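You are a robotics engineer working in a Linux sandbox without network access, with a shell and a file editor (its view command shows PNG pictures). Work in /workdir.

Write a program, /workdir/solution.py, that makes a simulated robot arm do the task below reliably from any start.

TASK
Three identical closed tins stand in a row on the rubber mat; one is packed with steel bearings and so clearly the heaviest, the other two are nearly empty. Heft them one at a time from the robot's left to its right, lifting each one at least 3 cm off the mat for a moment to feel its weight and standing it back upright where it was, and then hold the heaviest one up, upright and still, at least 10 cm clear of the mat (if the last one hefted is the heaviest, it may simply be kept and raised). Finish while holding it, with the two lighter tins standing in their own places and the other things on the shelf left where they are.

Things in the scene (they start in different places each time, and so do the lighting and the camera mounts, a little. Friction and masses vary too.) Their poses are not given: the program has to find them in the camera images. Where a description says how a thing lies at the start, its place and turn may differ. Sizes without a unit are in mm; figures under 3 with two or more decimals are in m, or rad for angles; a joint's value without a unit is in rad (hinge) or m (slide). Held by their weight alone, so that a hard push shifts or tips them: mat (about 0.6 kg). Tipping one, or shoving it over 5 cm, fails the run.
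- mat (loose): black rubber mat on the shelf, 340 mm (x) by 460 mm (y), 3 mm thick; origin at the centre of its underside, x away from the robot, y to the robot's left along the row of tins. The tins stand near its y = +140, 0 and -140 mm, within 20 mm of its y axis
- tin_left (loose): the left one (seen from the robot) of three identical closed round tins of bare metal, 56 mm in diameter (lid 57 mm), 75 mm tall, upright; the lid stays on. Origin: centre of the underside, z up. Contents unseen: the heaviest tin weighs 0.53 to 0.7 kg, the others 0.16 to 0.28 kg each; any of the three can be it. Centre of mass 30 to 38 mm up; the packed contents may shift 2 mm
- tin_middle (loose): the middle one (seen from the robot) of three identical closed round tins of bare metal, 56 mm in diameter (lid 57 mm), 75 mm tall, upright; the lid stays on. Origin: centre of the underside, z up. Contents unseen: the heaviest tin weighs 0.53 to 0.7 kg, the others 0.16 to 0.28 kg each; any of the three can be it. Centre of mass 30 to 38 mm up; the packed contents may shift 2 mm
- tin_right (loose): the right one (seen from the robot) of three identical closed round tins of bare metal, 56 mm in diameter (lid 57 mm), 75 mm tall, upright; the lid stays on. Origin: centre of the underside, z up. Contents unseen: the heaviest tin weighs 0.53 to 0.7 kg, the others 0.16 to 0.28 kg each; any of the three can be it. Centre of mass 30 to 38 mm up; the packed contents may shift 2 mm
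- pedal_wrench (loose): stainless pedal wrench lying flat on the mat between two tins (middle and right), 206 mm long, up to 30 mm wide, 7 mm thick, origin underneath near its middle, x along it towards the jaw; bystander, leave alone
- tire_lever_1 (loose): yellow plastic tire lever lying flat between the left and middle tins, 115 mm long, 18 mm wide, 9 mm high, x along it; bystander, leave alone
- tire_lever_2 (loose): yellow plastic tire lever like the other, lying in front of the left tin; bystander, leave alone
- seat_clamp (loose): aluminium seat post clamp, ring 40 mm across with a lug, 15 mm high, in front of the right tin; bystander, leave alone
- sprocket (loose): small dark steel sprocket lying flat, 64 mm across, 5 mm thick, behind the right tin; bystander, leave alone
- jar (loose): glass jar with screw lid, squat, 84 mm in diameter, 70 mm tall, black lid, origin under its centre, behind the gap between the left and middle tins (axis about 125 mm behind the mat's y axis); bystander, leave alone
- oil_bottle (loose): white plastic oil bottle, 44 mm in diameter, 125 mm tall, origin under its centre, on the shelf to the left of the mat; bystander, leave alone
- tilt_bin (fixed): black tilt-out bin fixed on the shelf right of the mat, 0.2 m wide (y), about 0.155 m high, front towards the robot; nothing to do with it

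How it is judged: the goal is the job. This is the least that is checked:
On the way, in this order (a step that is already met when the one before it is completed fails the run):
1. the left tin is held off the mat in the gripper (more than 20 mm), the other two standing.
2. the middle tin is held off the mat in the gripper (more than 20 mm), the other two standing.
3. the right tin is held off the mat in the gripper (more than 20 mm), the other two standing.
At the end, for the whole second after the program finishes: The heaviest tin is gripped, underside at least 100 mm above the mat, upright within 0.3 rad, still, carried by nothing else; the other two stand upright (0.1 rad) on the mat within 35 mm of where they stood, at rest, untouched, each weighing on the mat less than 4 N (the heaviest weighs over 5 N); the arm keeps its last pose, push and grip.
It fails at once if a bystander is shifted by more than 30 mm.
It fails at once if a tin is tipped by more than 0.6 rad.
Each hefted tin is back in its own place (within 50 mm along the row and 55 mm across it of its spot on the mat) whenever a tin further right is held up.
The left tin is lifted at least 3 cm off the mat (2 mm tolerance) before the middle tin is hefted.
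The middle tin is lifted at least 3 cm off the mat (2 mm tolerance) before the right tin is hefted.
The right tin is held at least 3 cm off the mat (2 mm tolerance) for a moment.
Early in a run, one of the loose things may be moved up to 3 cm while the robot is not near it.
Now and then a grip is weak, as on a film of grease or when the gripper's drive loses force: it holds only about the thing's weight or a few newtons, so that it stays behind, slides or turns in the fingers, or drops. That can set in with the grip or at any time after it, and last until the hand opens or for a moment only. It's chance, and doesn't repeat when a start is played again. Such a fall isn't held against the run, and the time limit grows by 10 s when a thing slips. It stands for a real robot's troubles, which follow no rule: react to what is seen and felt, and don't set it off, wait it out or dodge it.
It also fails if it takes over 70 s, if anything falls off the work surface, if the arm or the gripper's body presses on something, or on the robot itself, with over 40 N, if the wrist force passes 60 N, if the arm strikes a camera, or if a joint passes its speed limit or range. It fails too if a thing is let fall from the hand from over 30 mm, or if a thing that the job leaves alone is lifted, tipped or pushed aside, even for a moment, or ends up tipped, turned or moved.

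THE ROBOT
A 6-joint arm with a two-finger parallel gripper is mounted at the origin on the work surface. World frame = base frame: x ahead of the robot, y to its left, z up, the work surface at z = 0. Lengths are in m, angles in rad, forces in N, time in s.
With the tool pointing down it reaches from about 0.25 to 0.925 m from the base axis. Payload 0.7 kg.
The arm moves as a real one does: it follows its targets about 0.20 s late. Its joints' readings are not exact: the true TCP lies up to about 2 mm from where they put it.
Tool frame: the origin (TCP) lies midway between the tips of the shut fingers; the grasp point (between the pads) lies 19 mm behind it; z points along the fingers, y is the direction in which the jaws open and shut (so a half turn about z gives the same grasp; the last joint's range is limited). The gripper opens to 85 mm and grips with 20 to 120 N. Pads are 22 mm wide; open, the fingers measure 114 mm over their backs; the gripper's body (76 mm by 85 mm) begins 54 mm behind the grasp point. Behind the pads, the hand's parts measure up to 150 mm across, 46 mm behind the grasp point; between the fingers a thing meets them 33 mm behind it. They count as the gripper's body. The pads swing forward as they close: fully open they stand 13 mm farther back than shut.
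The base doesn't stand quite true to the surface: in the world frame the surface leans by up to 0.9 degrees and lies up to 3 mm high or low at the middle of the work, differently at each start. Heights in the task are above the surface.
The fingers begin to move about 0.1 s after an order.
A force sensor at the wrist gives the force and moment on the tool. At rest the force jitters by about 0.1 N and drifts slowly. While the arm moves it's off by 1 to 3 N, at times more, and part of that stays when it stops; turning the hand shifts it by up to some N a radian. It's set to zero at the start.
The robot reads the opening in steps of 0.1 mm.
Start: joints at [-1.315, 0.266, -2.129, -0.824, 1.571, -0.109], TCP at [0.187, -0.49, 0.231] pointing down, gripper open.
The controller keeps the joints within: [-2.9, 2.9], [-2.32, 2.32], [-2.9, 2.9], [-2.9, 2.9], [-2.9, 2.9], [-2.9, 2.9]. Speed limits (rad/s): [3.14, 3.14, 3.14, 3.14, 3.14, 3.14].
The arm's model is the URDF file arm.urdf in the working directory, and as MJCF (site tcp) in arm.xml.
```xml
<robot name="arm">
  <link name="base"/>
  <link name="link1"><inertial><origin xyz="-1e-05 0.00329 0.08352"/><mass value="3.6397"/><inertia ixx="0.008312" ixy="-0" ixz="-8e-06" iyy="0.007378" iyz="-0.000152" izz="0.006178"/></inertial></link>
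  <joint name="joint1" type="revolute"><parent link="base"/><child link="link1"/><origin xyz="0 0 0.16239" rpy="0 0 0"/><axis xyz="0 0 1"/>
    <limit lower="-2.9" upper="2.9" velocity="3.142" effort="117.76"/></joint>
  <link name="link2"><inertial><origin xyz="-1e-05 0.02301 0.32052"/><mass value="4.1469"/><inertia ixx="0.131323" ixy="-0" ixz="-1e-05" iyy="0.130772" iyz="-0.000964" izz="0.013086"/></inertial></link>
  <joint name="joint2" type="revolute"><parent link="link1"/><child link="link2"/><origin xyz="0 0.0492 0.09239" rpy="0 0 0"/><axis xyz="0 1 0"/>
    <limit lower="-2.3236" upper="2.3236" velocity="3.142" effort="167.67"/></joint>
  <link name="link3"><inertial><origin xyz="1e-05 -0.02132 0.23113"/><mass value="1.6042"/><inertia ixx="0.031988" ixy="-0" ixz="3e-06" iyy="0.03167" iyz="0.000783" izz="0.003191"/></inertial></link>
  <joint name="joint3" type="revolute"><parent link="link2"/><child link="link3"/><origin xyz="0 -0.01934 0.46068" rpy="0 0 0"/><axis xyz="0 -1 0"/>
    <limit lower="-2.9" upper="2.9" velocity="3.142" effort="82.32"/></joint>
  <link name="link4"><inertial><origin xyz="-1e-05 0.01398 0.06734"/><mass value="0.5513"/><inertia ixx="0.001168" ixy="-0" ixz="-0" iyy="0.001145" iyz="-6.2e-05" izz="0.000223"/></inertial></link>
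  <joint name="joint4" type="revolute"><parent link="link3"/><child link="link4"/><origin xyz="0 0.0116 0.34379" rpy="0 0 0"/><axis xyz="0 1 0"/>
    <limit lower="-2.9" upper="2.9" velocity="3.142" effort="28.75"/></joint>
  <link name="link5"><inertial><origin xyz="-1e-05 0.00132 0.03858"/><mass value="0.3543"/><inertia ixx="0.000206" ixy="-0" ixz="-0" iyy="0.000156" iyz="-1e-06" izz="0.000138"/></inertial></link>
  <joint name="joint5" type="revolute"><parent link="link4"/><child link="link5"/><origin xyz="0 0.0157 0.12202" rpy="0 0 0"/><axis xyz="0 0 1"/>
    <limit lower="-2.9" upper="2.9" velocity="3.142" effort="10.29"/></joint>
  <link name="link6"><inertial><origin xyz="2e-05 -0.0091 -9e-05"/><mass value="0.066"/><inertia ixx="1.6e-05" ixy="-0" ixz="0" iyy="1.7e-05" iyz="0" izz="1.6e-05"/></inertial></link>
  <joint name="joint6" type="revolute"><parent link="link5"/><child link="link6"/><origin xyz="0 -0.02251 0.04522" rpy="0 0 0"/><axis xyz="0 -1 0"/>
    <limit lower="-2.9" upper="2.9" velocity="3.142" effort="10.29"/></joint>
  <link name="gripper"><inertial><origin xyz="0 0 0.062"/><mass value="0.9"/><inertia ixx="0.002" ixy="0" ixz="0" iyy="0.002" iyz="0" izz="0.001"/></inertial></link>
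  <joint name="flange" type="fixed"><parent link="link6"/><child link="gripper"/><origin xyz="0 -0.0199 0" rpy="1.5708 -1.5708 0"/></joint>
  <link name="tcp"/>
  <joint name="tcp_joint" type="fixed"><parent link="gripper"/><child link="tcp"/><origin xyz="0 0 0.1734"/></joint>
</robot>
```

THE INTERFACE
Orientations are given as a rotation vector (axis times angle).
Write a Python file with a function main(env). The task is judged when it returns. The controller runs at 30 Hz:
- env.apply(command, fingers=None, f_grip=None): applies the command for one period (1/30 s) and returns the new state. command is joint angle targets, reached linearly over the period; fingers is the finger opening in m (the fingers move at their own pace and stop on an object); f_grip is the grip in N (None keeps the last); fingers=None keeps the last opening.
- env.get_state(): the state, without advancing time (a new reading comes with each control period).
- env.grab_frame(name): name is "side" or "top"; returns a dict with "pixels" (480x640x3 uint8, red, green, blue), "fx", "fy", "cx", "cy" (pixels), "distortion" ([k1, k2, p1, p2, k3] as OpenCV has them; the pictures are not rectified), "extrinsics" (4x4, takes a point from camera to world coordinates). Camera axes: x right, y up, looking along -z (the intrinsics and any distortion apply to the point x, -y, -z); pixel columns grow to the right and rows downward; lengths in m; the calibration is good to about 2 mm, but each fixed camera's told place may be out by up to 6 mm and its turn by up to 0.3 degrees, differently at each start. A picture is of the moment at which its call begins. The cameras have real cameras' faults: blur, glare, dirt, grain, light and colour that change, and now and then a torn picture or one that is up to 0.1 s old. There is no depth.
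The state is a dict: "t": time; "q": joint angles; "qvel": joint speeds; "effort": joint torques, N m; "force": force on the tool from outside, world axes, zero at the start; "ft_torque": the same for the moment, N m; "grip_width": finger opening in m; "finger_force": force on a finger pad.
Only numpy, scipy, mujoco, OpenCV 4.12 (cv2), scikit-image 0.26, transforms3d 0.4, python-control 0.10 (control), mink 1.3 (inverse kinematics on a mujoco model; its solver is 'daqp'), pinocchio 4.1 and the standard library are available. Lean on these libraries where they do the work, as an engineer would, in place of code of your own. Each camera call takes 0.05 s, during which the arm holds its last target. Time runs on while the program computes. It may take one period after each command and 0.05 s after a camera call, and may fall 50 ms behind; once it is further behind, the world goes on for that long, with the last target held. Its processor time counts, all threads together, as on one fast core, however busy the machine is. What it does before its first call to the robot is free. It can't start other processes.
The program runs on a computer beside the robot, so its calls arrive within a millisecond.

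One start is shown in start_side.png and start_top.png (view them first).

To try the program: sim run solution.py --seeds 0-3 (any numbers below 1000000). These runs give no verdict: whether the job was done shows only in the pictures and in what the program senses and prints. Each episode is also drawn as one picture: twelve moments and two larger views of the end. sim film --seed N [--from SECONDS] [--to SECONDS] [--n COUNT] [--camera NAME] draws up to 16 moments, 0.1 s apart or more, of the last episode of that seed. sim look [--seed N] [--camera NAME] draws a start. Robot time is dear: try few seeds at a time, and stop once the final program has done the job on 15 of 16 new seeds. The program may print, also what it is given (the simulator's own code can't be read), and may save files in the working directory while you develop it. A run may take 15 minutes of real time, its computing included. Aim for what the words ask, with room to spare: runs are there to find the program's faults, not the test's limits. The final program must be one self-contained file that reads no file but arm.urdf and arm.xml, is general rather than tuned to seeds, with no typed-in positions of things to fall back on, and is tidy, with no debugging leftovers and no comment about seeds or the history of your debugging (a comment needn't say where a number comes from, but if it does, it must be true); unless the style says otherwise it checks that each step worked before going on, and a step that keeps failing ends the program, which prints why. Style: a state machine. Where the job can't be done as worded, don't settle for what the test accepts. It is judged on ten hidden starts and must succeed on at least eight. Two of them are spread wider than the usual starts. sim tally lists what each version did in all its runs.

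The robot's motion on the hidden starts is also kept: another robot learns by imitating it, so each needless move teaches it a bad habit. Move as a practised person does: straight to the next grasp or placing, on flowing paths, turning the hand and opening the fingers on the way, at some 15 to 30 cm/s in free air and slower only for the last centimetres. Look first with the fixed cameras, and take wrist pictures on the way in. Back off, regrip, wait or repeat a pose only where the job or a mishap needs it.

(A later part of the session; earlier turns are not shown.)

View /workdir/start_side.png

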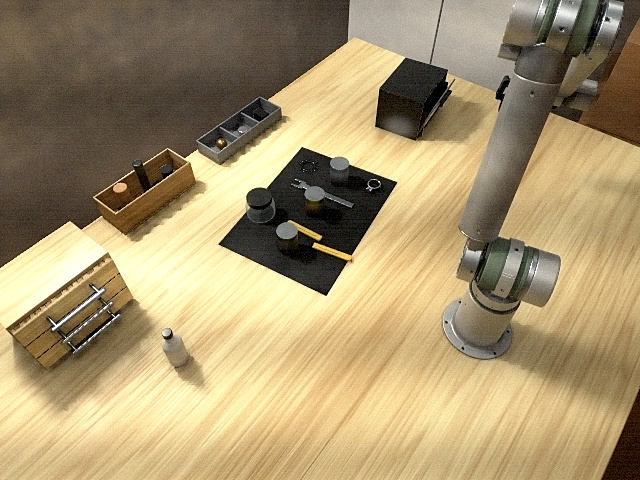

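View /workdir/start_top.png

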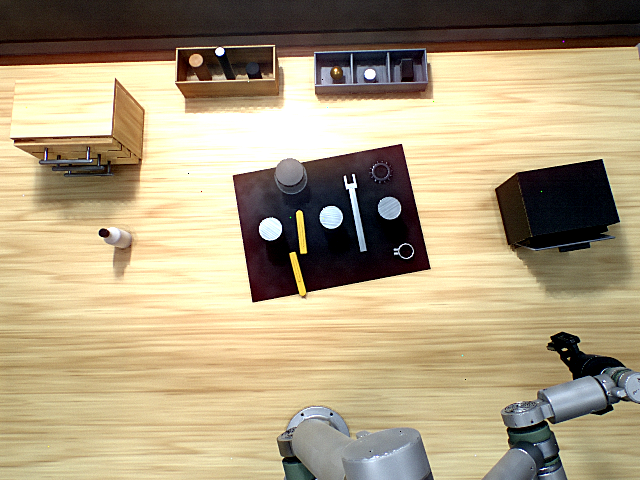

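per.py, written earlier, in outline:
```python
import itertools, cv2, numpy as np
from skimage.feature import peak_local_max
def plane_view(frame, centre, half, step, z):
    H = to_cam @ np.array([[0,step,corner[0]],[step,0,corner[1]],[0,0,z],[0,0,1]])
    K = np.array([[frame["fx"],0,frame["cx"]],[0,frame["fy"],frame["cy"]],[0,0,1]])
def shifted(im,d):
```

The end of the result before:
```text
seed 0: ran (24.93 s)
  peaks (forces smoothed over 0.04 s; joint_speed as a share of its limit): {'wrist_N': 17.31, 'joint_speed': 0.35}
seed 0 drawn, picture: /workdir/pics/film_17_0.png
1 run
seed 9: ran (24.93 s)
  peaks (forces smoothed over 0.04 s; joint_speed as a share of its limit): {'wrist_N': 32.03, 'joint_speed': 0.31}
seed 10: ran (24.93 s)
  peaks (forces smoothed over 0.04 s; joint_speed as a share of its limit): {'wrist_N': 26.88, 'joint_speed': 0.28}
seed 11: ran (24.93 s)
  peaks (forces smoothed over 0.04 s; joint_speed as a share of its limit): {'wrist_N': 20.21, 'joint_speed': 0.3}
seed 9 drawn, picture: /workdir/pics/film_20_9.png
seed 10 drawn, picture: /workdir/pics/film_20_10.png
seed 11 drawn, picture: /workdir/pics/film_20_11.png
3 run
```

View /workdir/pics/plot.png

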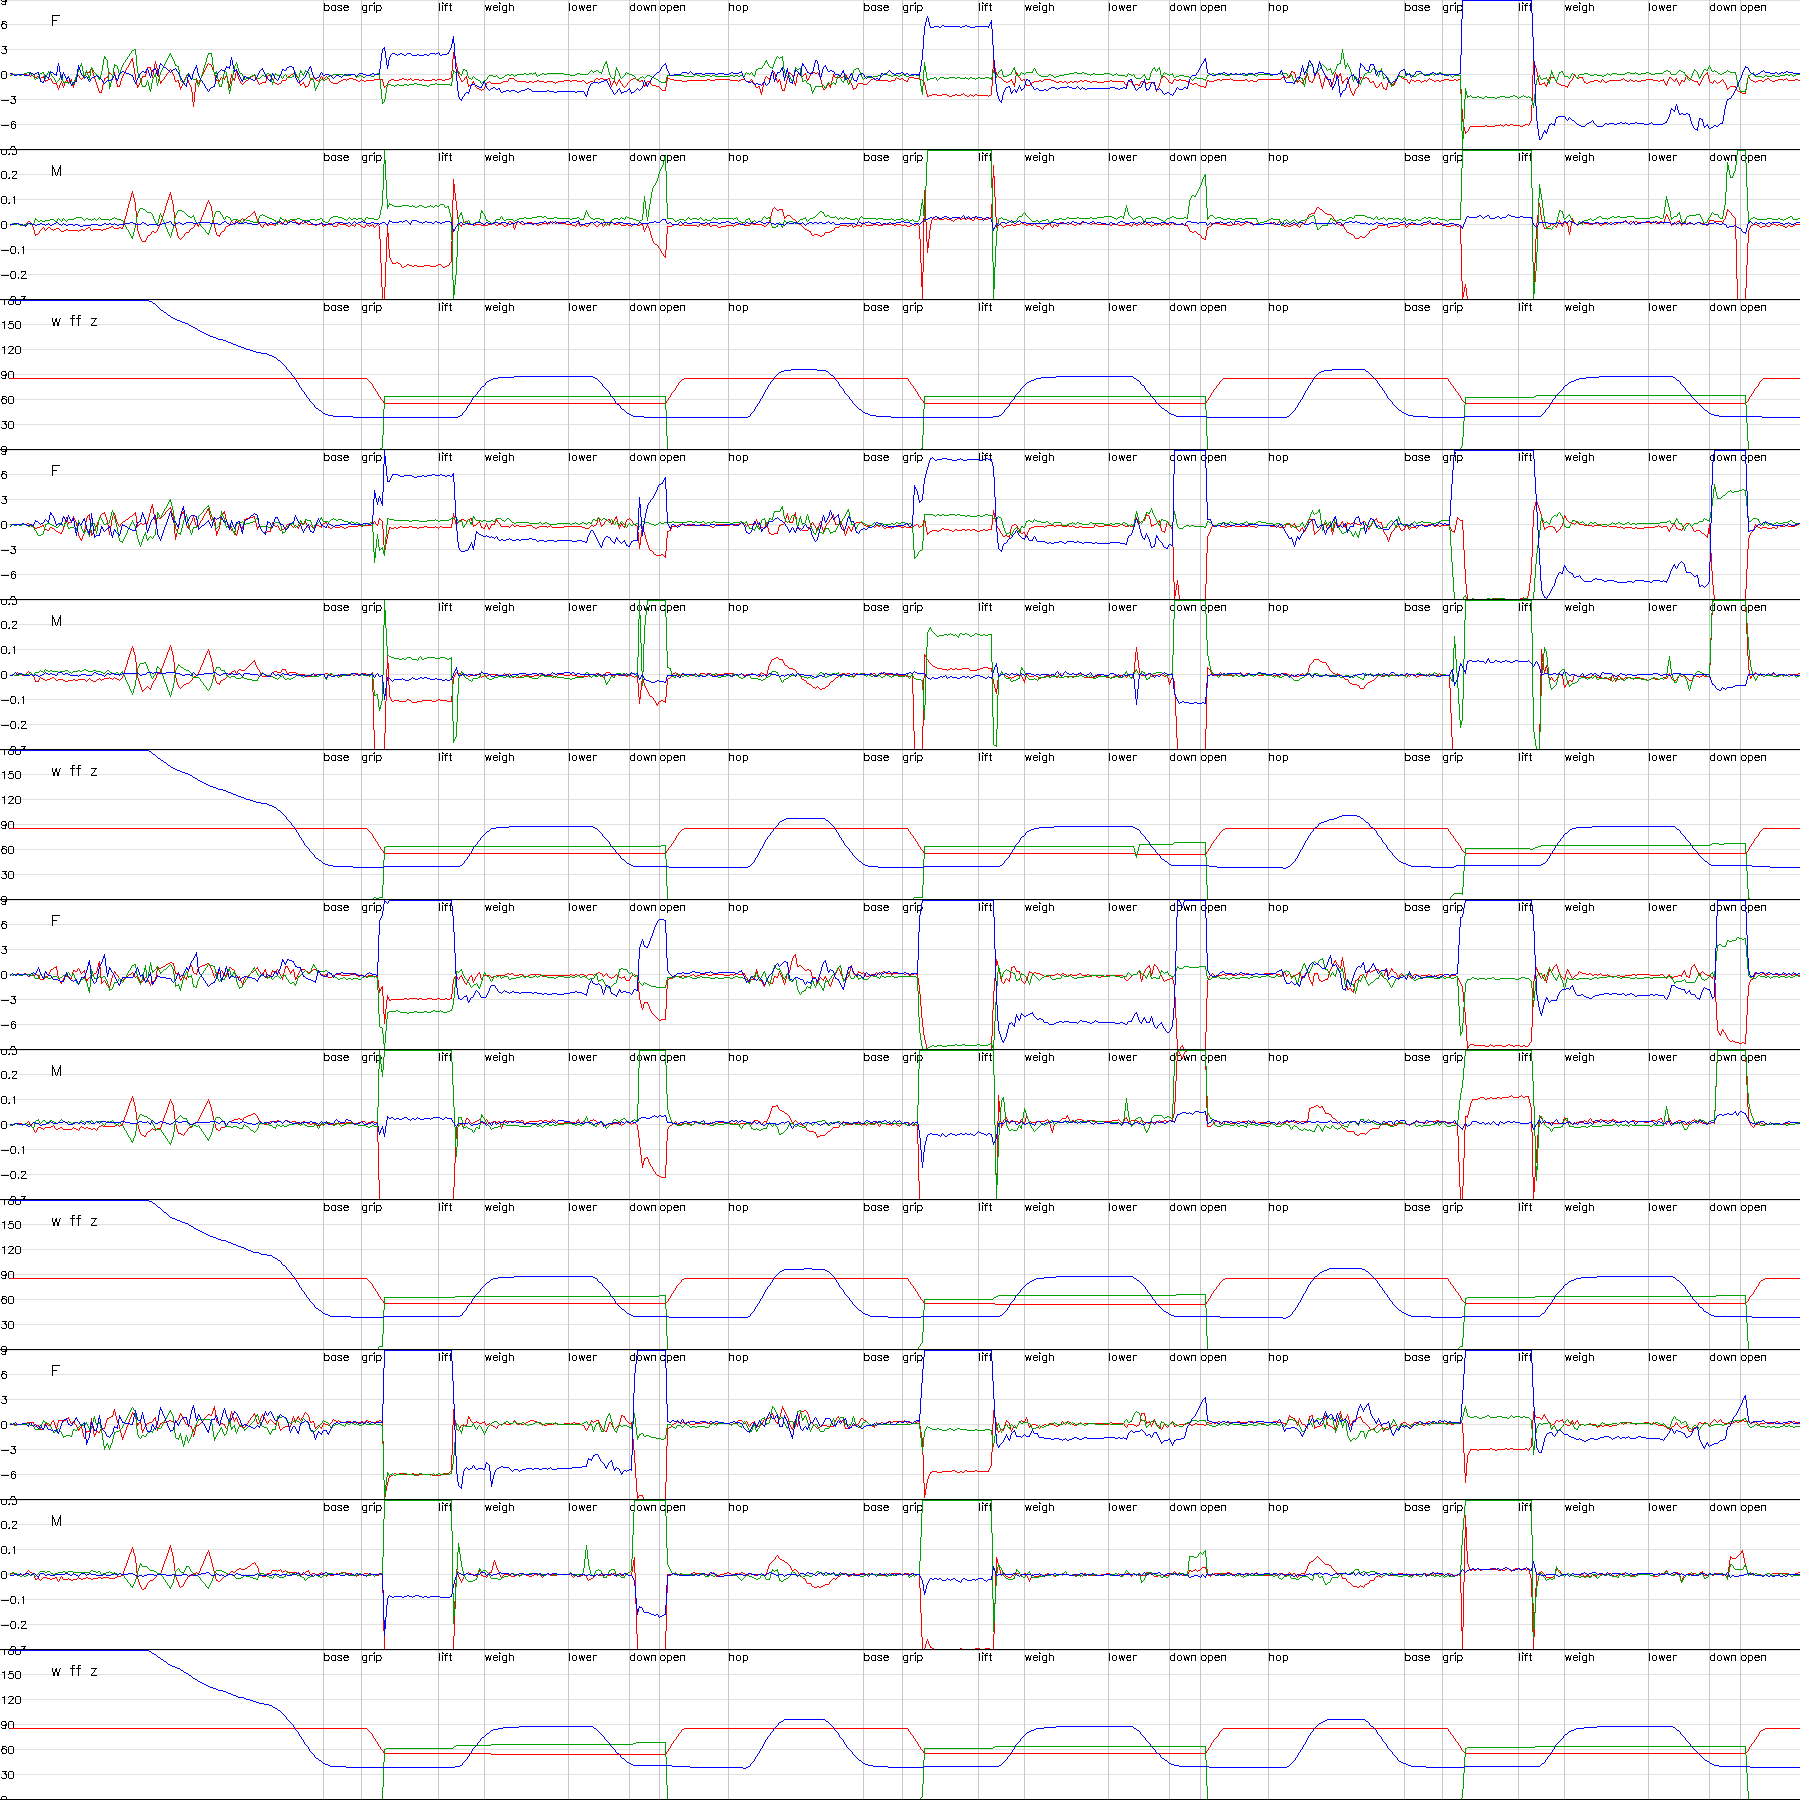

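```bash
cd /workdir; cat > an.py <<'E'
import pickle,glob,numpy as np,cv2
from per import *
np.set_printoptions(precision=1,suppress=True,linewidth=200)
rows=[]
for n,f in enumerate(sorted(glob.glob('logs/p*'))):
    log,frames,tins=pickle.load(open(f,'rb'))
    print(f)
    for t,tag,a,b in frames:
        print('%5.1f %6s'%(t,tag),end=' ')
        for fr in (a,b):
            for p in tins:
                q,s,c=find_lids(fr,p,(.04,.04),.001,1)[0]; print('(%3.0f %3.0f %4.1f %.2f)'%(*((q-p)*1000),s,c),end=' ')
            print('|',end='')
        print()
    if n in(0,2):
        for k in (2,3): rows.append(np.hstack([frames[i][k]['pixels'][70:370,150:450,::-1] for i in (1,2,3,4,6,8)]))
    for i in range(1,len(log)):
        if log[i]['tag']!=log[i-1]['tag'] and log[i-1]['tag'] in('base','grip','weigh','down'):
            l=log[i-1]; print('   ',l['tag'],(l['tcp']-l['cmd'][:3])*1000,l['force'],np.mean([x['ft_torque'] for x in log[i-8:i]],0)*1000,'%.1f %.1f'%(l['grip_width']*1000,l['finger_force']))
cv2.imwrite('pics/v.png',np.vstack(rows))
log=pickle.load(open(sorted(glob.glob('logs/p*'))[1],'rb'))[0]
for l in log:
    if 19.2<l['t']<20.5 or 21<l['t']<22.2 or 23.4<l['t']<24.6: print('%.2f'%l['t'],l['tag'],'%.1f'%(l['cmd'][2]*1000),(l['tcp']-l['cmd'][:3])*1000,l['force'],l['ft_torque']*1000,'%.1f %.1f'%(l['grip_width']*1000,l['finger_force']))
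E
python3 an.py
```

View /workdir/pics/v.png

View /workdir/pics/film_20_9.png

```text
logs/p1799214810416270885.pkl
  1.6  first (  6   0 32.2 1.00) (  5   0 17.9 1.00) (  5  -1 27.8 0.96) |( -6  -1 25.5 1.00) ( -5   0 19.8 1.00) ( -5   2 18.4 1.00) |
  2.1  first (  6   0 32.2 1.00) (  5   0 18.0 1.00) (  6  -1 14.6 0.67) |( -6  -1 25.4 1.00) ( -5   0 19.6 1.00) ( -5   2 16.1 1.00) |
  2.6  first (  6   0 32.3 1.00) ( 27  -4  4.5 0.58) (  5  -1 24.6 1.00) |( -6  -1 25.9 1.00) ( -5   0 17.9 1.00) ( -6   2 10.7 0.83) |
  3.2  first ( 53  26  3.9 0.50) (  5   0 14.9 1.00) (  5  -1 20.9 0.96) |( -6  -1 19.5 0.96) ( -5   0 17.6 1.00) ( -6   2  3.6 0.50) |
  7.3  weigh (-10  57  1.9 0.38) (  6   0 15.0 0.96) (  5  -1 23.6 1.00) |( 25 -20  5.7 0.58) ( -5   1 11.0 0.71) ( -5   2 15.9 1.00) |
  9.4   open (-22  34  3.8 0.46) (  6   0 13.6 1.00) (  5  -1 22.5 1.00) |( -5   3  7.5 0.58) ( -9 -25  3.2 0.67) ( -6   1  8.2 0.75) |
 14.4  weigh (  6   4 32.2 1.00) ( 66  42  7.5 0.54) (  5  -1 25.4 0.96) |( -5   3 24.2 1.00) ( 22 -26  4.5 0.54) (-11 -38  3.6 0.79) |
 16.5   open (  6   4 32.4 1.00) ( 53  33 10.6 0.71) (  5  -1 18.7 0.92) |( -5   3 25.3 1.00) ( -4   4  6.8 0.62) (-40  12  3.5 0.67) |
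 21.4  weigh (  6   4 32.5 1.00) (  6   3 18.6 1.00) ( 54  -5 11.8 0.75) |( -5   3 24.9 1.00) ( -4   3 20.0 1.00) (-17  21  3.3 0.67) |
 23.5   open (  6   4 31.8 1.00) (  6   3 18.0 1.00) ( 43  -3 23.6 0.92) |( -5   3 24.7 1.00) ( -4   3 20.0 1.00) ( -5   5  5.0 0.62) |
    base [0.3 0.1 0.5] [-0.8 -0.1  0.1] [-1.7 22.2  6.6] 85.4 0.0
    grip [0.7 0.1 0.6] [-0.8 -1.1  2.4] [-167.5   72.9    8.5] 55.0 63.7
    weigh [-0. -0. -0.] [-0.8  0.1 -2.1] [ 4.4 27.2  7.9] 55.0 63.5
    down [0.3 0.1 0.6] [-1.5 -0.6  0.2] [-34.   88.2   7.2] 55.0 63.6
    base [0.1 0.1 0.4] [-0.7 -0.2  0.1] [ 0.1 20.9  4.4] 85.0 0.0
    grip [ 0.7 -0.3  0.6] [-2.5 -0.6  5.8] [ 22.  395.1  29.1] 55.5 63.8
    weigh [-0.  -0.1 -0. ] [-1.   0.1 -1.7] [ 3.5 25.7  7. ] 55.5 63.6
    down [ 0.5 -0.1  0.7] [-1.2 -0.5  0.2] [-16.7  69.5   6.4] 55.5 63.6
    base [0.2 0.1 0.4] [-0.8  0.3  0.1] [ 1.8 24.1  6.6] 85.0 0.0
    grip [ 0.5 -1.4  0.9] [-6.1 -2.7 15.5] [-412.  1012.9   30.5] 55.2 62.2
    weigh [-0.1 -0.4 -0.1] [-0.8  0.  -6. ] [ 8.6 28.7  6.7] 55.2 64.6
    down [ 0.8 -0.6  1. ] [-2.  -1.  -1.3] [-14.7 161.1  -5.1] 55.2 64.9
logs/p1799214846205811868.pkl
  1.6  first (  7  -6 32.9 1.00) (  7  -7 35.8 1.00) (  6  -8 35.0 1.00) |( -7   6 11.7 0.79) ( -6   7 11.9 0.92) ( -6   9  7.5 0.83) |
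  2.1  first (  7  -6 32.9 1.00) (  7  -7 35.4 1.00) (  6  -8 34.0 1.00) |( -7   6 11.4 0.79) ( -6   7 11.2 0.92) ( -7   8  7.0 0.79) |
  2.6  first (  7  -7 32.2 1.00) (  8  -7 14.1 0.67) (  6  -8 33.2 1.00) |( -7   6 11.7 0.79) ( -6   7  4.9 0.67) ( 46 -70  1.1 0.42) |
  3.2  first (-24  -1  2.5 0.54) (  7  -7 31.0 1.00) (  6  -8 33.3 1.00) |( -7   7  6.8 0.71) ( -7   7  7.5 0.92) (-52  23  1.6 0.50) |
  7.3  weigh ( 44  40  2.4 0.38) (  7  -7 35.3 1.00) (  6  -8 35.5 1.00) |( 21 -12  3.2 0.62) (-24 -38  2.9 0.58) ( 37 -38  2.0 0.50) |
  9.4   open (-15  25  3.9 0.50) (  7  -7 33.2 1.00) (  6  -8 34.7 1.00) |( -9  15  5.6 0.67) (  5  43  2.8 0.50) ( -6   9  3.1 0.58) |
 14.4  weigh (  6   3 32.6 1.00) (  1  21  3.9 0.42) (  6  -8 33.9 1.00) |( -8  15 16.3 1.00) ( 21 -18  2.0 0.54) ( -6   9  3.0 0.58) |
 16.5   open (  6   3 32.5 1.00) (-15  16  4.3 0.54) (  6  -8 30.0 1.00) |( -8  15 16.0 1.00) ( -6  18  2.6 0.50) ( 32  19  2.1 0.50) |
 21.4  weigh (  6   3 33.0 1.00) (  7   3 33.9 1.00) ( 11   6  3.7 0.46) |( -8  15 17.6 1.00) ( -6  17  9.6 0.92) (-47 -54  1.4 0.58) |
 23.5   open (  6   3 31.9 1.00) (  7   3 33.8 1.00) ( -7   7  4.7 0.50) |( -8  15 17.4 1.00) ( -6  17  9.2 0.92) ( -8  19  3.0 0.67) |
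    base [0.3 0.1 0.5] [-0.1  0.1 -0. ] [-1.1 -1.1 -0.5] 85.4 0.0
    grip [1.  0.  0.9] [-0.3  0.6  5.9] [-106.4   65.8  -17.9] 54.6 63.7
    weigh [-0.  0. -0.] [-0.3  0.1 -1.9] [-4.5 -8.   1.4] 54.6 63.4
    down [0.5 0.2 1. ] [-3.8  0.   4.3] [-79.5 439.7 -23. ] 54.6 64.0
    base [0.2 0.  0.3] [-0.3  0.1 -0.2] [ 0.3 -7.   2.8] 85.0 0.0
    grip [ 1.1 -0.7  1. ] [-0.7  1.   7.9] [ 19.9 159.8 -10.9] 55.0 63.8
    weigh [-0.  -0.5 -0. ] [-0.2  0.1 -2.3] [-7.8 -9.9  0.1] 55.0 63.5
    down [ 1.1 -0.1  2.4] [-11.1  -0.3  16.7] [-334.9 2090.1 -113.6] 54.0 68.3
    base [ 0.3 -0.   0.4] [-0.2  0.3  0.2] [-2.3 -1.3 -3.9] 85.0 0.0
    grip [ 1.5 -5.1  2.4] [-9.1 -9.  29. ] [-1851.9  1681.8    52.4] 55.4 61.2
    weigh [-0.   0.  -0.1] [-0.5  0.1 -6.8] [-15.  -17.1  -0.5] 55.2 64.8
    down [1.  0.1 2.8] [-14.   4.  15.] [ 630.9 2694.7  -52.4] 55.2 66.7
logs/p1799214846852405256.pkl
  1.6  first (  2  -5 34.0 1.00) (  2  -5 33.2 1.00) (  2  -6 37.4 1.00) |( -2   5  7.9 0.92) ( -1   5  6.0 0.83) ( -1   6  9.9 1.00) |
  2.1  first (  2  -5 33.5 1.00) (  2  -5 32.7 1.00) (  2  -6 35.7 1.00) |( -2   5  7.8 0.92) ( -1   5  5.7 0.83) ( -2   6  8.1 1.00) |
  2.6  first (  2  -5 33.6 1.00) (  3  -5  7.8 0.46) (  2  -6 27.8 1.00) |( -2   5  7.8 0.88) ( -1   5  4.2 0.79) ( -2   6  1.5 0.50) |
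  3.2  first ( 41 -12 13.3 0.96) (  2  -6 19.8 0.79) (  2  -6 27.5 1.00) |( -2   5  5.2 0.83) ( -2   5  3.9 0.71) (  9  19  2.0 0.54) |
  7.3  weigh (-21  30  5.4 0.58) (  2  -5 26.4 1.00) (  2  -6 28.9 1.00) |(-15  21  1.7 0.62) (-38 -32  2.9 0.58) ( 13 -26  1.5 0.58) |
  9.4   open ( 53  27 11.6 0.71) (  2  -5 21.6 1.00) (  2  -6 26.2 1.00) |( -3   9  2.5 0.62) (-37 -13  2.1 0.46) ( -8  24  1.5 0.62) |
 14.4  weigh (  2   0 31.8 1.00) ( 58   2  8.7 0.62) (  2  -6 24.6 1.00) |( -1   9  9.1 0.96) (-15  25  2.0 0.62) (-46   5  2.7 0.67) |
 16.5   open (  2   0 32.2 1.00) ( 45   1 22.1 0.88) (  2  -6 26.9 1.00) |( -1   9  9.1 0.96) ( -1  10  2.2 0.62) (-46  27  2.0 0.54) |
 21.4  weigh (  2   0 32.3 1.00) (  2   0 33.1 1.00) ( 53 -39 10.5 0.75) |( -1   9  8.5 0.92) ( -1  10  8.6 1.00) (-14  29  1.5 0.58) |
 23.5   open (  2   0 31.9 1.00) (  2  -1 32.8 1.00) ( 40 -28 19.1 0.83) |( -1   9  8.0 0.92) ( -1  10  7.5 1.00) (  0  11  1.8 0.62) |
    base [0.3 0.  0.4] [-0.2 -0.6 -0.1] [5.4 0.4 8.9] 85.4 0.0
    grip [ 1.  -0.6  0.8] [-3.  -4.5  9.9] [-715.1  570.5   24.2] 54.5 62.8
    weigh [-0. -0. -0.] [-0.2 -0.3 -2.4] [13.2 -2.5  7.4] 54.5 63.5
    down [0.2 0.  0.9] [-5.3 -1.5  6.4] [-154.4  814.    28.5] 54.5 64.0
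    base [0.2 0.  0.4] [ 0.2 -0.3  0.1] [ 0.2  4.9 10.2] 85.0 0.0
    grip [ 1.2 -3.8  1.4] [-10.7  -8.6  23.2] [-1509.4  1977.5   -39.2] 54.4 59.4
    weigh [-0.  0. -0.] [-0.3 -0.1 -5.8] [15.2 11.2  7.8] 54.2 64.3
    down [ 0.3 -0.   1.6] [-10.3   0.9  10.6] [ 312.6 1867.1   47.3] 54.2 65.5
    base [ 0.3 -0.1  0.4] [-0.  -0.4 -0.3] [10.5 -2.   9.7] 85.0 0.0
    grip [ 0.9 -1.6  1.3] [-8.6 -0.6 20.7] [ 109.2 1547.     7.6] 54.7 62.6
    weigh [-0.3 -0.6 -0.1] [-0.1 -0.4 -2.5] [12.8 -3.5 10.1] 54.7 63.5
    down [0.3 0.  1.4] [-8.3  4.4 12.4] [ 883.2 1475.3   40.8] 54.7 64.7
logs/p1799214847601870588.pkl
  1.6  first ( -5  -1 29.2 1.00) ( -6  -1 29.0 1.00) ( -6  -1 20.7 1.00) |(  6   1 23.5 1.00) (  6   1 11.4 0.75) (  6   1 21.9 1.00) |
  2.1  first ( -6  -1 28.9 1.00) ( -6  -1 26.7 1.00) ( -5  -1 10.2 0.71) |(  6   1 21.5 1.00) (  6   1 18.9 0.96) (  6   1 15.2 1.00) |
  2.6  first ( -5  -1 26.3 1.00) ( -6   0  5.2 0.50) ( -6  -1 15.5 0.96) |(  6   1 18.3 1.00) (  5   2  7.0 0.71) (  3   1  9.3 0.67) |
  3.2  first ( 29  -7  9.1 0.62) ( -6  -1 25.5 1.00) ( -6  -1 22.5 1.00) |(  6   1 16.8 1.00) (  5   2  9.8 0.75) (-18  45  2.3 0.54) |
  7.3  weigh ( 45  33  2.8 0.54) ( -6  -1 15.6 0.88) ( -6  -1 13.2 0.92) |( -6  15  3.5 0.71) (  5   2  3.5 0.46) (  3  21  1.5 0.46) |
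  9.4   open ( 34  26  6.8 0.62) ( -6  -1 15.1 0.88) ( -6  -1 13.7 0.96) |(  7   2  3.7 0.62) (-54  -5  2.1 0.38) ( -7  12  3.0 0.67) |
 14.4  weigh ( -4   0 22.2 1.00) ( 43  -5  5.3 0.58) ( -6  -1 24.3 1.00) |(  7   2 26.9 1.00) ( -6  18  4.8 0.62) (  7 -41  3.6 0.58) |
 16.5   open ( -4   0 26.8 1.00) ( 31  -5 11.4 0.75) ( -6  -1 26.7 1.00) |(  7   2 29.6 1.00) (-12  26  2.6 0.54) (-39  -5  2.9 0.50) |
 21.4  weigh ( -4   0 29.4 1.00) ( -5   0 28.5 1.00) ( 31 -45 11.4 0.75) |(  7   2 28.0 1.00) (  6   2 12.4 0.83) ( -5  21  3.7 0.62) |
 23.5   open ( -4   0 28.8 1.00) ( -5   0 27.7 1.00) ( 22 -35 15.0 0.79) |(  7   2 23.4 1.00) (  6   3 10.5 0.79) (  6   2  7.9 0.67) |
    base [0.4 0.1 0.4] [ 0.3 -0.1  0.1] [ 2.5 -0.8 -0.2] 85.4 0.0
    grip [ 0.2 -0.7  0.5] [-6.1 -6.1 16.3] [-1212.4  1139.9   -88.8] 54.9 60.7
    weigh [-0.  0. -0.] [-0.   0.  -5.3] [-2.7 -1.4  2. ] 53.9 65.8
    down [1.4 0.1 2.5] [-10.5  -1.7  17. ] [-714.1 2058.  -151.8] 53.9 68.1
    base [0.2 0.1 0.4] [0.4 0.  0.3] [ 1.  -2.4  0.3] 85.0 0.0
    grip [ 0.2 -0.7  0.7] [-5.6 -0.6 16.7] [-302.2 1139.2  -22.7] 55.4 60.6
    weigh [-0.1 -0.2 -0. ] [ 0.2  0.  -1.7] [-2.7 -3.  -0.2] 55.2 63.6
    down [ 0.8 -0.4  0.9] [-0.   0.4  1.6] [ 7.4 35.9 -4.4] 55.2 63.8
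    base [0.2 0.  0.3] [0.2 0.2 0.4] [ 1.2 -3.9  1.6] 85.0 0.0
    grip [ 0.2 -0.8  0.8] [-3.1  0.9 13. ] [ 18.8 719.3  21. ] 54.9 61.9
    weigh [-0.1 -0.1 -0. ] [ 0.1  0.1 -1.5] [-1.5 -4.3  1.6] 54.9 63.5
    down [ 0.7 -0.6  0.9] [0.3 0.5 1.5] [32.6 12.5 -2.7] 54.9 63.7
19.23 grip 38.0 [ 1.5 -5.1  2.4] [-9.2 -9.1 29.1] [-1860.3  1683.5    57.4] 55.4 61.2
19.27 grip 38.0 [ 1.5 -5.1  2.4] [-9.  -8.9 29.1] [-1839.8  1684.     53.4] 55.4 61.2
19.30 grip 38.0 [ 1.5 -5.1  2.4] [-9.  -9.  29.2] [-1847.   1687.     54.2] 55.4 61.2
19.33 grip 38.0 [ 1.5 -5.1  2.4] [-9. -9. 29.] [-1852.5  1681.7    54.6] 55.4 61.2
19.37 grip 38.0 [ 1.5 -5.1  2.4] [-9.1 -9.1 29.1] [-1852.6  1693.9    50.9] 55.4 61.2
19.40 grip 38.0 [ 1.5 -5.1  2.4] [-9.  -9.1 29. ] [-1857.5  1686.8    50.7] 55.4 61.2
19.43 grip 38.0 [ 1.5 -5.1  2.4] [-9. -9. 29.] [-1858.7  1683.     43.7] 55.4 61.2
19.47 grip 38.0 [ 1.5 -5.1  2.4] [-9.  -8.9 29. ] [-1854.6  1684.     62.5] 55.4 61.2
19.50 grip 38.0 [ 1.5 -5.1  2.4] [-9.  -9.1 29.3] [-1854.5  1680.3    46.9] 55.4 61.2
19.53 grip 38.0 [ 1.5 -5.1  2.4] [-9. -9. 29.] [-1859.5  1686.1    48.3] 55.4 61.2
19.57 grip 38.0 [ 1.5 -5.1  2.4] [-9.  -9.  29.1] [-1860.   1676.     54.5] 55.4 61.2
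19.60 grip 38.0 [ 1.5 -5.1  2.4] [-9. -9. 29.] [-1854.7  1680.9    53.2] 55.4 61.2
19.63 grip 38.0 [ 1.5 -5.1  2.4] [-9.1 -9.  29. ] [-1854.2  1676.1    46.5] 55.4 61.2
19.67 grip 38.0 [ 1.5 -5.1  2.4] [-9.1 -9.  29. ] [-1852.7  1686.1    51.6] 55.4 61.2
19.70 grip 38.0 [ 1.5 -5.1  2.4] [-9. -9. 29.] [-1848.3  1682.9    55.9] 55.4 61.2
19.73 grip 38.0 [ 1.5 -5.1  2.4] [-9.2 -9.  29. ] [-1857.9  1685.4    52.7] 55.4 61.2
19.77 grip 38.0 [ 1.5 -5.1  2.4] [-9.  -9.1 29. ] [-1849.6  1685.4    49.8] 55.4 61.2
19.80 grip 38.0 [ 1.5 -5.1  2.4] [-9.1 -9.  29.2] [-1852.3  1680.7    53.3] 55.4 61.2
19.83 grip 38.0 [ 1.5 -5.1  2.4] [-9.1 -9.  29. ] [-1845.5  1677.1    56.1] 55.4 61.2
19.87 lift 38.1 [ 1.5 -5.1  2.3] [-9.1 -9.  29.2] [-1847.   1676.6    50.5] 55.4 61.2
19.90 lift 38.6 [ 1.5 -5.1  1.8] [-9.  -9.1 28.9] [-1853.6  1681.6    52.2] 55.4 61.2
19.93 lift 39.8 [ 1.5 -5.1  0.6] [-8.9 -9.  29. ] [-1857.9  1678.5    50.8] 55.4 61.2
19.97 lift 41.8 [ 1.5 -5.1 -1.4] [-9.1 -9.  29. ] [-1848.5  1685.5    51.1] 55.4 61.2
20.00 lift 44.7 [ 1.5 -5.1 -4.4] [-8.6 -9.1 27.6] [-1871.   1607.     56.7] 55.4 61.1
20.03 lift 48.5 [ 1.4 -5.1 -8. ] [-5.7 -9.6 18.3] [-2015.9  1084.8    45. ] 55.4 60.2
20.07 lift 52.9 [  1.2  -5.1 -12.4] [  1.4 -11.5   9.3] [-2344.9  -216.7    32.9] 55.2 61.2
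20.10 lift 57.8 [  0.7  -4.2 -17.3] [ 2.9 -3.9  2.6] [-1273.1  -567.7    52.7] 55.2 62.4
20.13 lift 63.0 [ -0.2  -3.3 -22.3] [ 1.8 -1.2 -3.9] [-459.8 -466.8   34.1] 55.2 63.8
20.17 lift 68.2 [ -1.6  -2.4 -27. ] [ 1.   1.  -7.9] [102.2 -16.3  -2.8] 55.2 64.6
20.20 lift 73.1 [ -3.1  -2.  -30.6] [-0.6  0.2 -8.9] [  6.  109.4   3.1] 55.2 64.7
20.23 lift 77.5 [ -3.8  -1.8 -32.1] [-0.3  0.3 -9. ] [37.7 91.2  3.3] 55.2 64.7
20.27 lift 81.3 [ -3.8  -1.8 -31.7] [-0.2 -0.  -8.4] [-23.2 -30.6  -1.6] 55.2 64.7
20.30 lift 84.2 [ -3.7  -1.7 -29.6] [-0.2  0.7 -7.9] [-11.9 -59.3   1.5] 55.2 64.7
20.33 lift 86.2 [ -3.6  -1.7 -26.5] [-0.3  1.1 -7.3] [-29.8 -50.    4.1] 55.2 64.7
20.37 lift 87.4 [ -3.6  -1.7 -22.6] [-0.9  0.9 -6.4] [-19.  -40.3   0.3] 55.2 64.7
20.40 lift 87.9 [ -3.7  -1.7 -18.4] [-0.6  1.5 -5.8] [-1.6  9.2  2.8] 55.2 64.7
20.43 lift 88.0 [ -3.5  -1.7 -14.2] [-0.1  1.  -5.9] [-5.1 21.1 -5.6] 55.2 64.7
20.47 weigh 88.0 [ -3.   -1.8 -10.4] [ 1.1 -0.2 -5. ] [-50.5  18.8  10.8] 55.2 64.7
21.03 weigh 88.0 [-0.3  0.  -0.5] [-0.1 -0.1 -6.8] [-14.7 -16.3   3.6] 55.2 64.8
21.07 weigh 88.0 [-0.2  0.  -0.4] [-0.2  0.  -6.8] [-24.  -10.3   3.6] 55.2 64.8
21.10 weigh 88.0 [-0.2  0.1 -0.3] [-0.2  0.2 -6.8] [ -1.4 -26.4   0.5] 55.2 64.8
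21.13 weigh 88.0 [-0.2  0.1 -0.3] [-0.3 -0.  -6.9] [-26.5 -14.3  -6.8] 55.2 64.8
21.17 weigh 88.0 [-0.1  0.1 -0.2] [-0.4  0.3 -7. ] [ -8.4 -22.   -5.8] 55.2 64.8
21.20 weigh 88.0 [-0.1  0.1 -0.2] [-0.3  0.1 -7. ] [-11.5 -16.7   5.3] 55.2 64.8
21.23 weigh 88.0 [-0.1  0.  -0.1] [-0.5 -0.  -7.1] [-20.2 -23.2   0.6] 55.2 64.8
21.27 weigh 88.0 [-0.1  0.1 -0.1] [-0.4  0.2 -7. ] [-13.7 -21.8  -3.4] 55.2 64.8
21.30 weigh 88.0 [-0.1  0.  -0.1] [-0.3  0.2 -6.9] [-14.  -11.8   1. ] 55.2 64.8
21.33 weigh 88.0 [-0.   0.  -0.1] [-0.4  0.1 -6.8] [-13.1 -16.6   1.9] 55.2 64.8
21.37 weigh 88.0 [-0.   0.  -0.1] [-0.5  0.1 -7. ] [-20.6 -16.7  -5.2] 55.2 64.8
21.40 weigh 88.0 [-0.   0.  -0.1] [-0.4  0.1 -6.7] [-12.8 -14.4  -2.5] 55.2 64.8
21.43 weigh 88.0 [-0.   0.  -0.1] [-0.5  0.1 -6.8] [-13.9 -15.5  -1.5] 55.2 64.8
21.57 lower 88.0 [-0.  0.  0.] [-0.4  0.1 -6.9] [-22.3 -22.3   0.5] 55.2 64.8
21.60 lower 87.7 [-0.   0.   0.2] [-0.4  0.2 -7. ] [-14.5 -14.8  -0.9] 55.2 64.8
21.63 lower 87.2 [-0.   0.   0.8] [-0.4  0.2 -6.8] [-15.8 -12.5   3.7] 55.2 64.8
21.67 lower 86.2 [-0.   0.   1.7] [-0.3  0.2 -6.8] [-20.5 -15.1   2.8] 55.2 64.8
21.70 lower 84.8 [-0.   0.   3.2] [-0.1  0.1 -6.8] [-19.4 -19.5   1. ] 55.2 64.8
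21.73 lower 82.8 [-0.   0.   5.2] [-0.4  0.2 -6.8] [-15.6 -15.6  -4.8] 55.2 64.8
21.77 lower 80.4 [-0.   0.   7.6] [-0.3  0.2 -6.8] [-13.  -19.5   0. ] 55.2 64.8
21.80 lower 77.5 [ 0.   0.  10.5] [-0.3  0.3 -7. ] [-14.1  -9.7   1.9] 55.2 64.8
21.83 lower 74.2 [ 0.3 -0.  13.8] [-0.9  0.5 -6.1] [ 3.1 73.9 -2.4] 55.2 64.8
21.87 lower 70.7 [ 0.9 -0.2 17.2] [-0.4  0.2 -5.4] [-17.1   5.3   1.4] 55.2 64.8
21.90 lower 66.9 [ 1.6 -0.4 20.1] [ 0.1  0.1 -4.8] [-24.4 -31.7   2.8] 55.2 64.8
21.93 lower 63.0 [ 2.  -0.6 22.2] [-0.5  0.7 -5.3] [-21.1 -31.    3.6] 55.2 64.8
21.97 lower 59.1 [ 2.4 -0.6 23.5] [-0.6  0.1 -4.7] [-5.5  0.6  5.3] 55.2 64.8
22.00 lower 55.3 [ 2.6 -0.7 24.2] [-0.8  0.1 -4.5] [-8.4  1.1  0.1] 55.2 64.8
22.03 lower 51.8 [ 2.9 -0.8 24.3] [-0.2 -0.7 -4.9] [-4.5 -6.   1. ] 55.2 64.8
22.07 lower 48.5 [ 3.1 -0.8 23.7] [ 0.1 -0.3 -5.8] [-14.1 -21.8   1.9] 55.2 64.8
22.10 lower 45.6 [ 3.1 -0.9 22.7] [ 0.1  0.2 -5.9] [-25.1 -63.6  -0.8] 55.2 64.8
22.13 lower 43.2 [ 2.7 -0.8 20.9] [-0.3 -0.2 -5.9] [-23.8 -38.2  -1. ] 55.2 64.8
22.17 lower 41.2 [ 2.2 -0.6 18.6] [-0.8  0.1 -6.3] [-5.4 -2.7 -5. ] 55.2 64.8
23.43 open 38.0 [0.5 0.2 0.4] [-0.3  0.5 -0.1] [-0.1 -2.4 -5.1] 85.0 0.0
23.47 open 38.0 [0.4 0.2 0.3] [-0.2  0.3 -0.1] [ 1.5 -0.8  0.1] 85.0 0.0
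23.50 open 38.0 [0.3 0.2 0.3] [-0.1  0.2  0. ] [ -1.6 -12.   -4.8] 85.0 0.0
23.53 open 38.0 [0.3 0.3 0.2] [0.1 0.2 0.1] [ 4.5 -5.6 -3.1] 85.0 0.0
```

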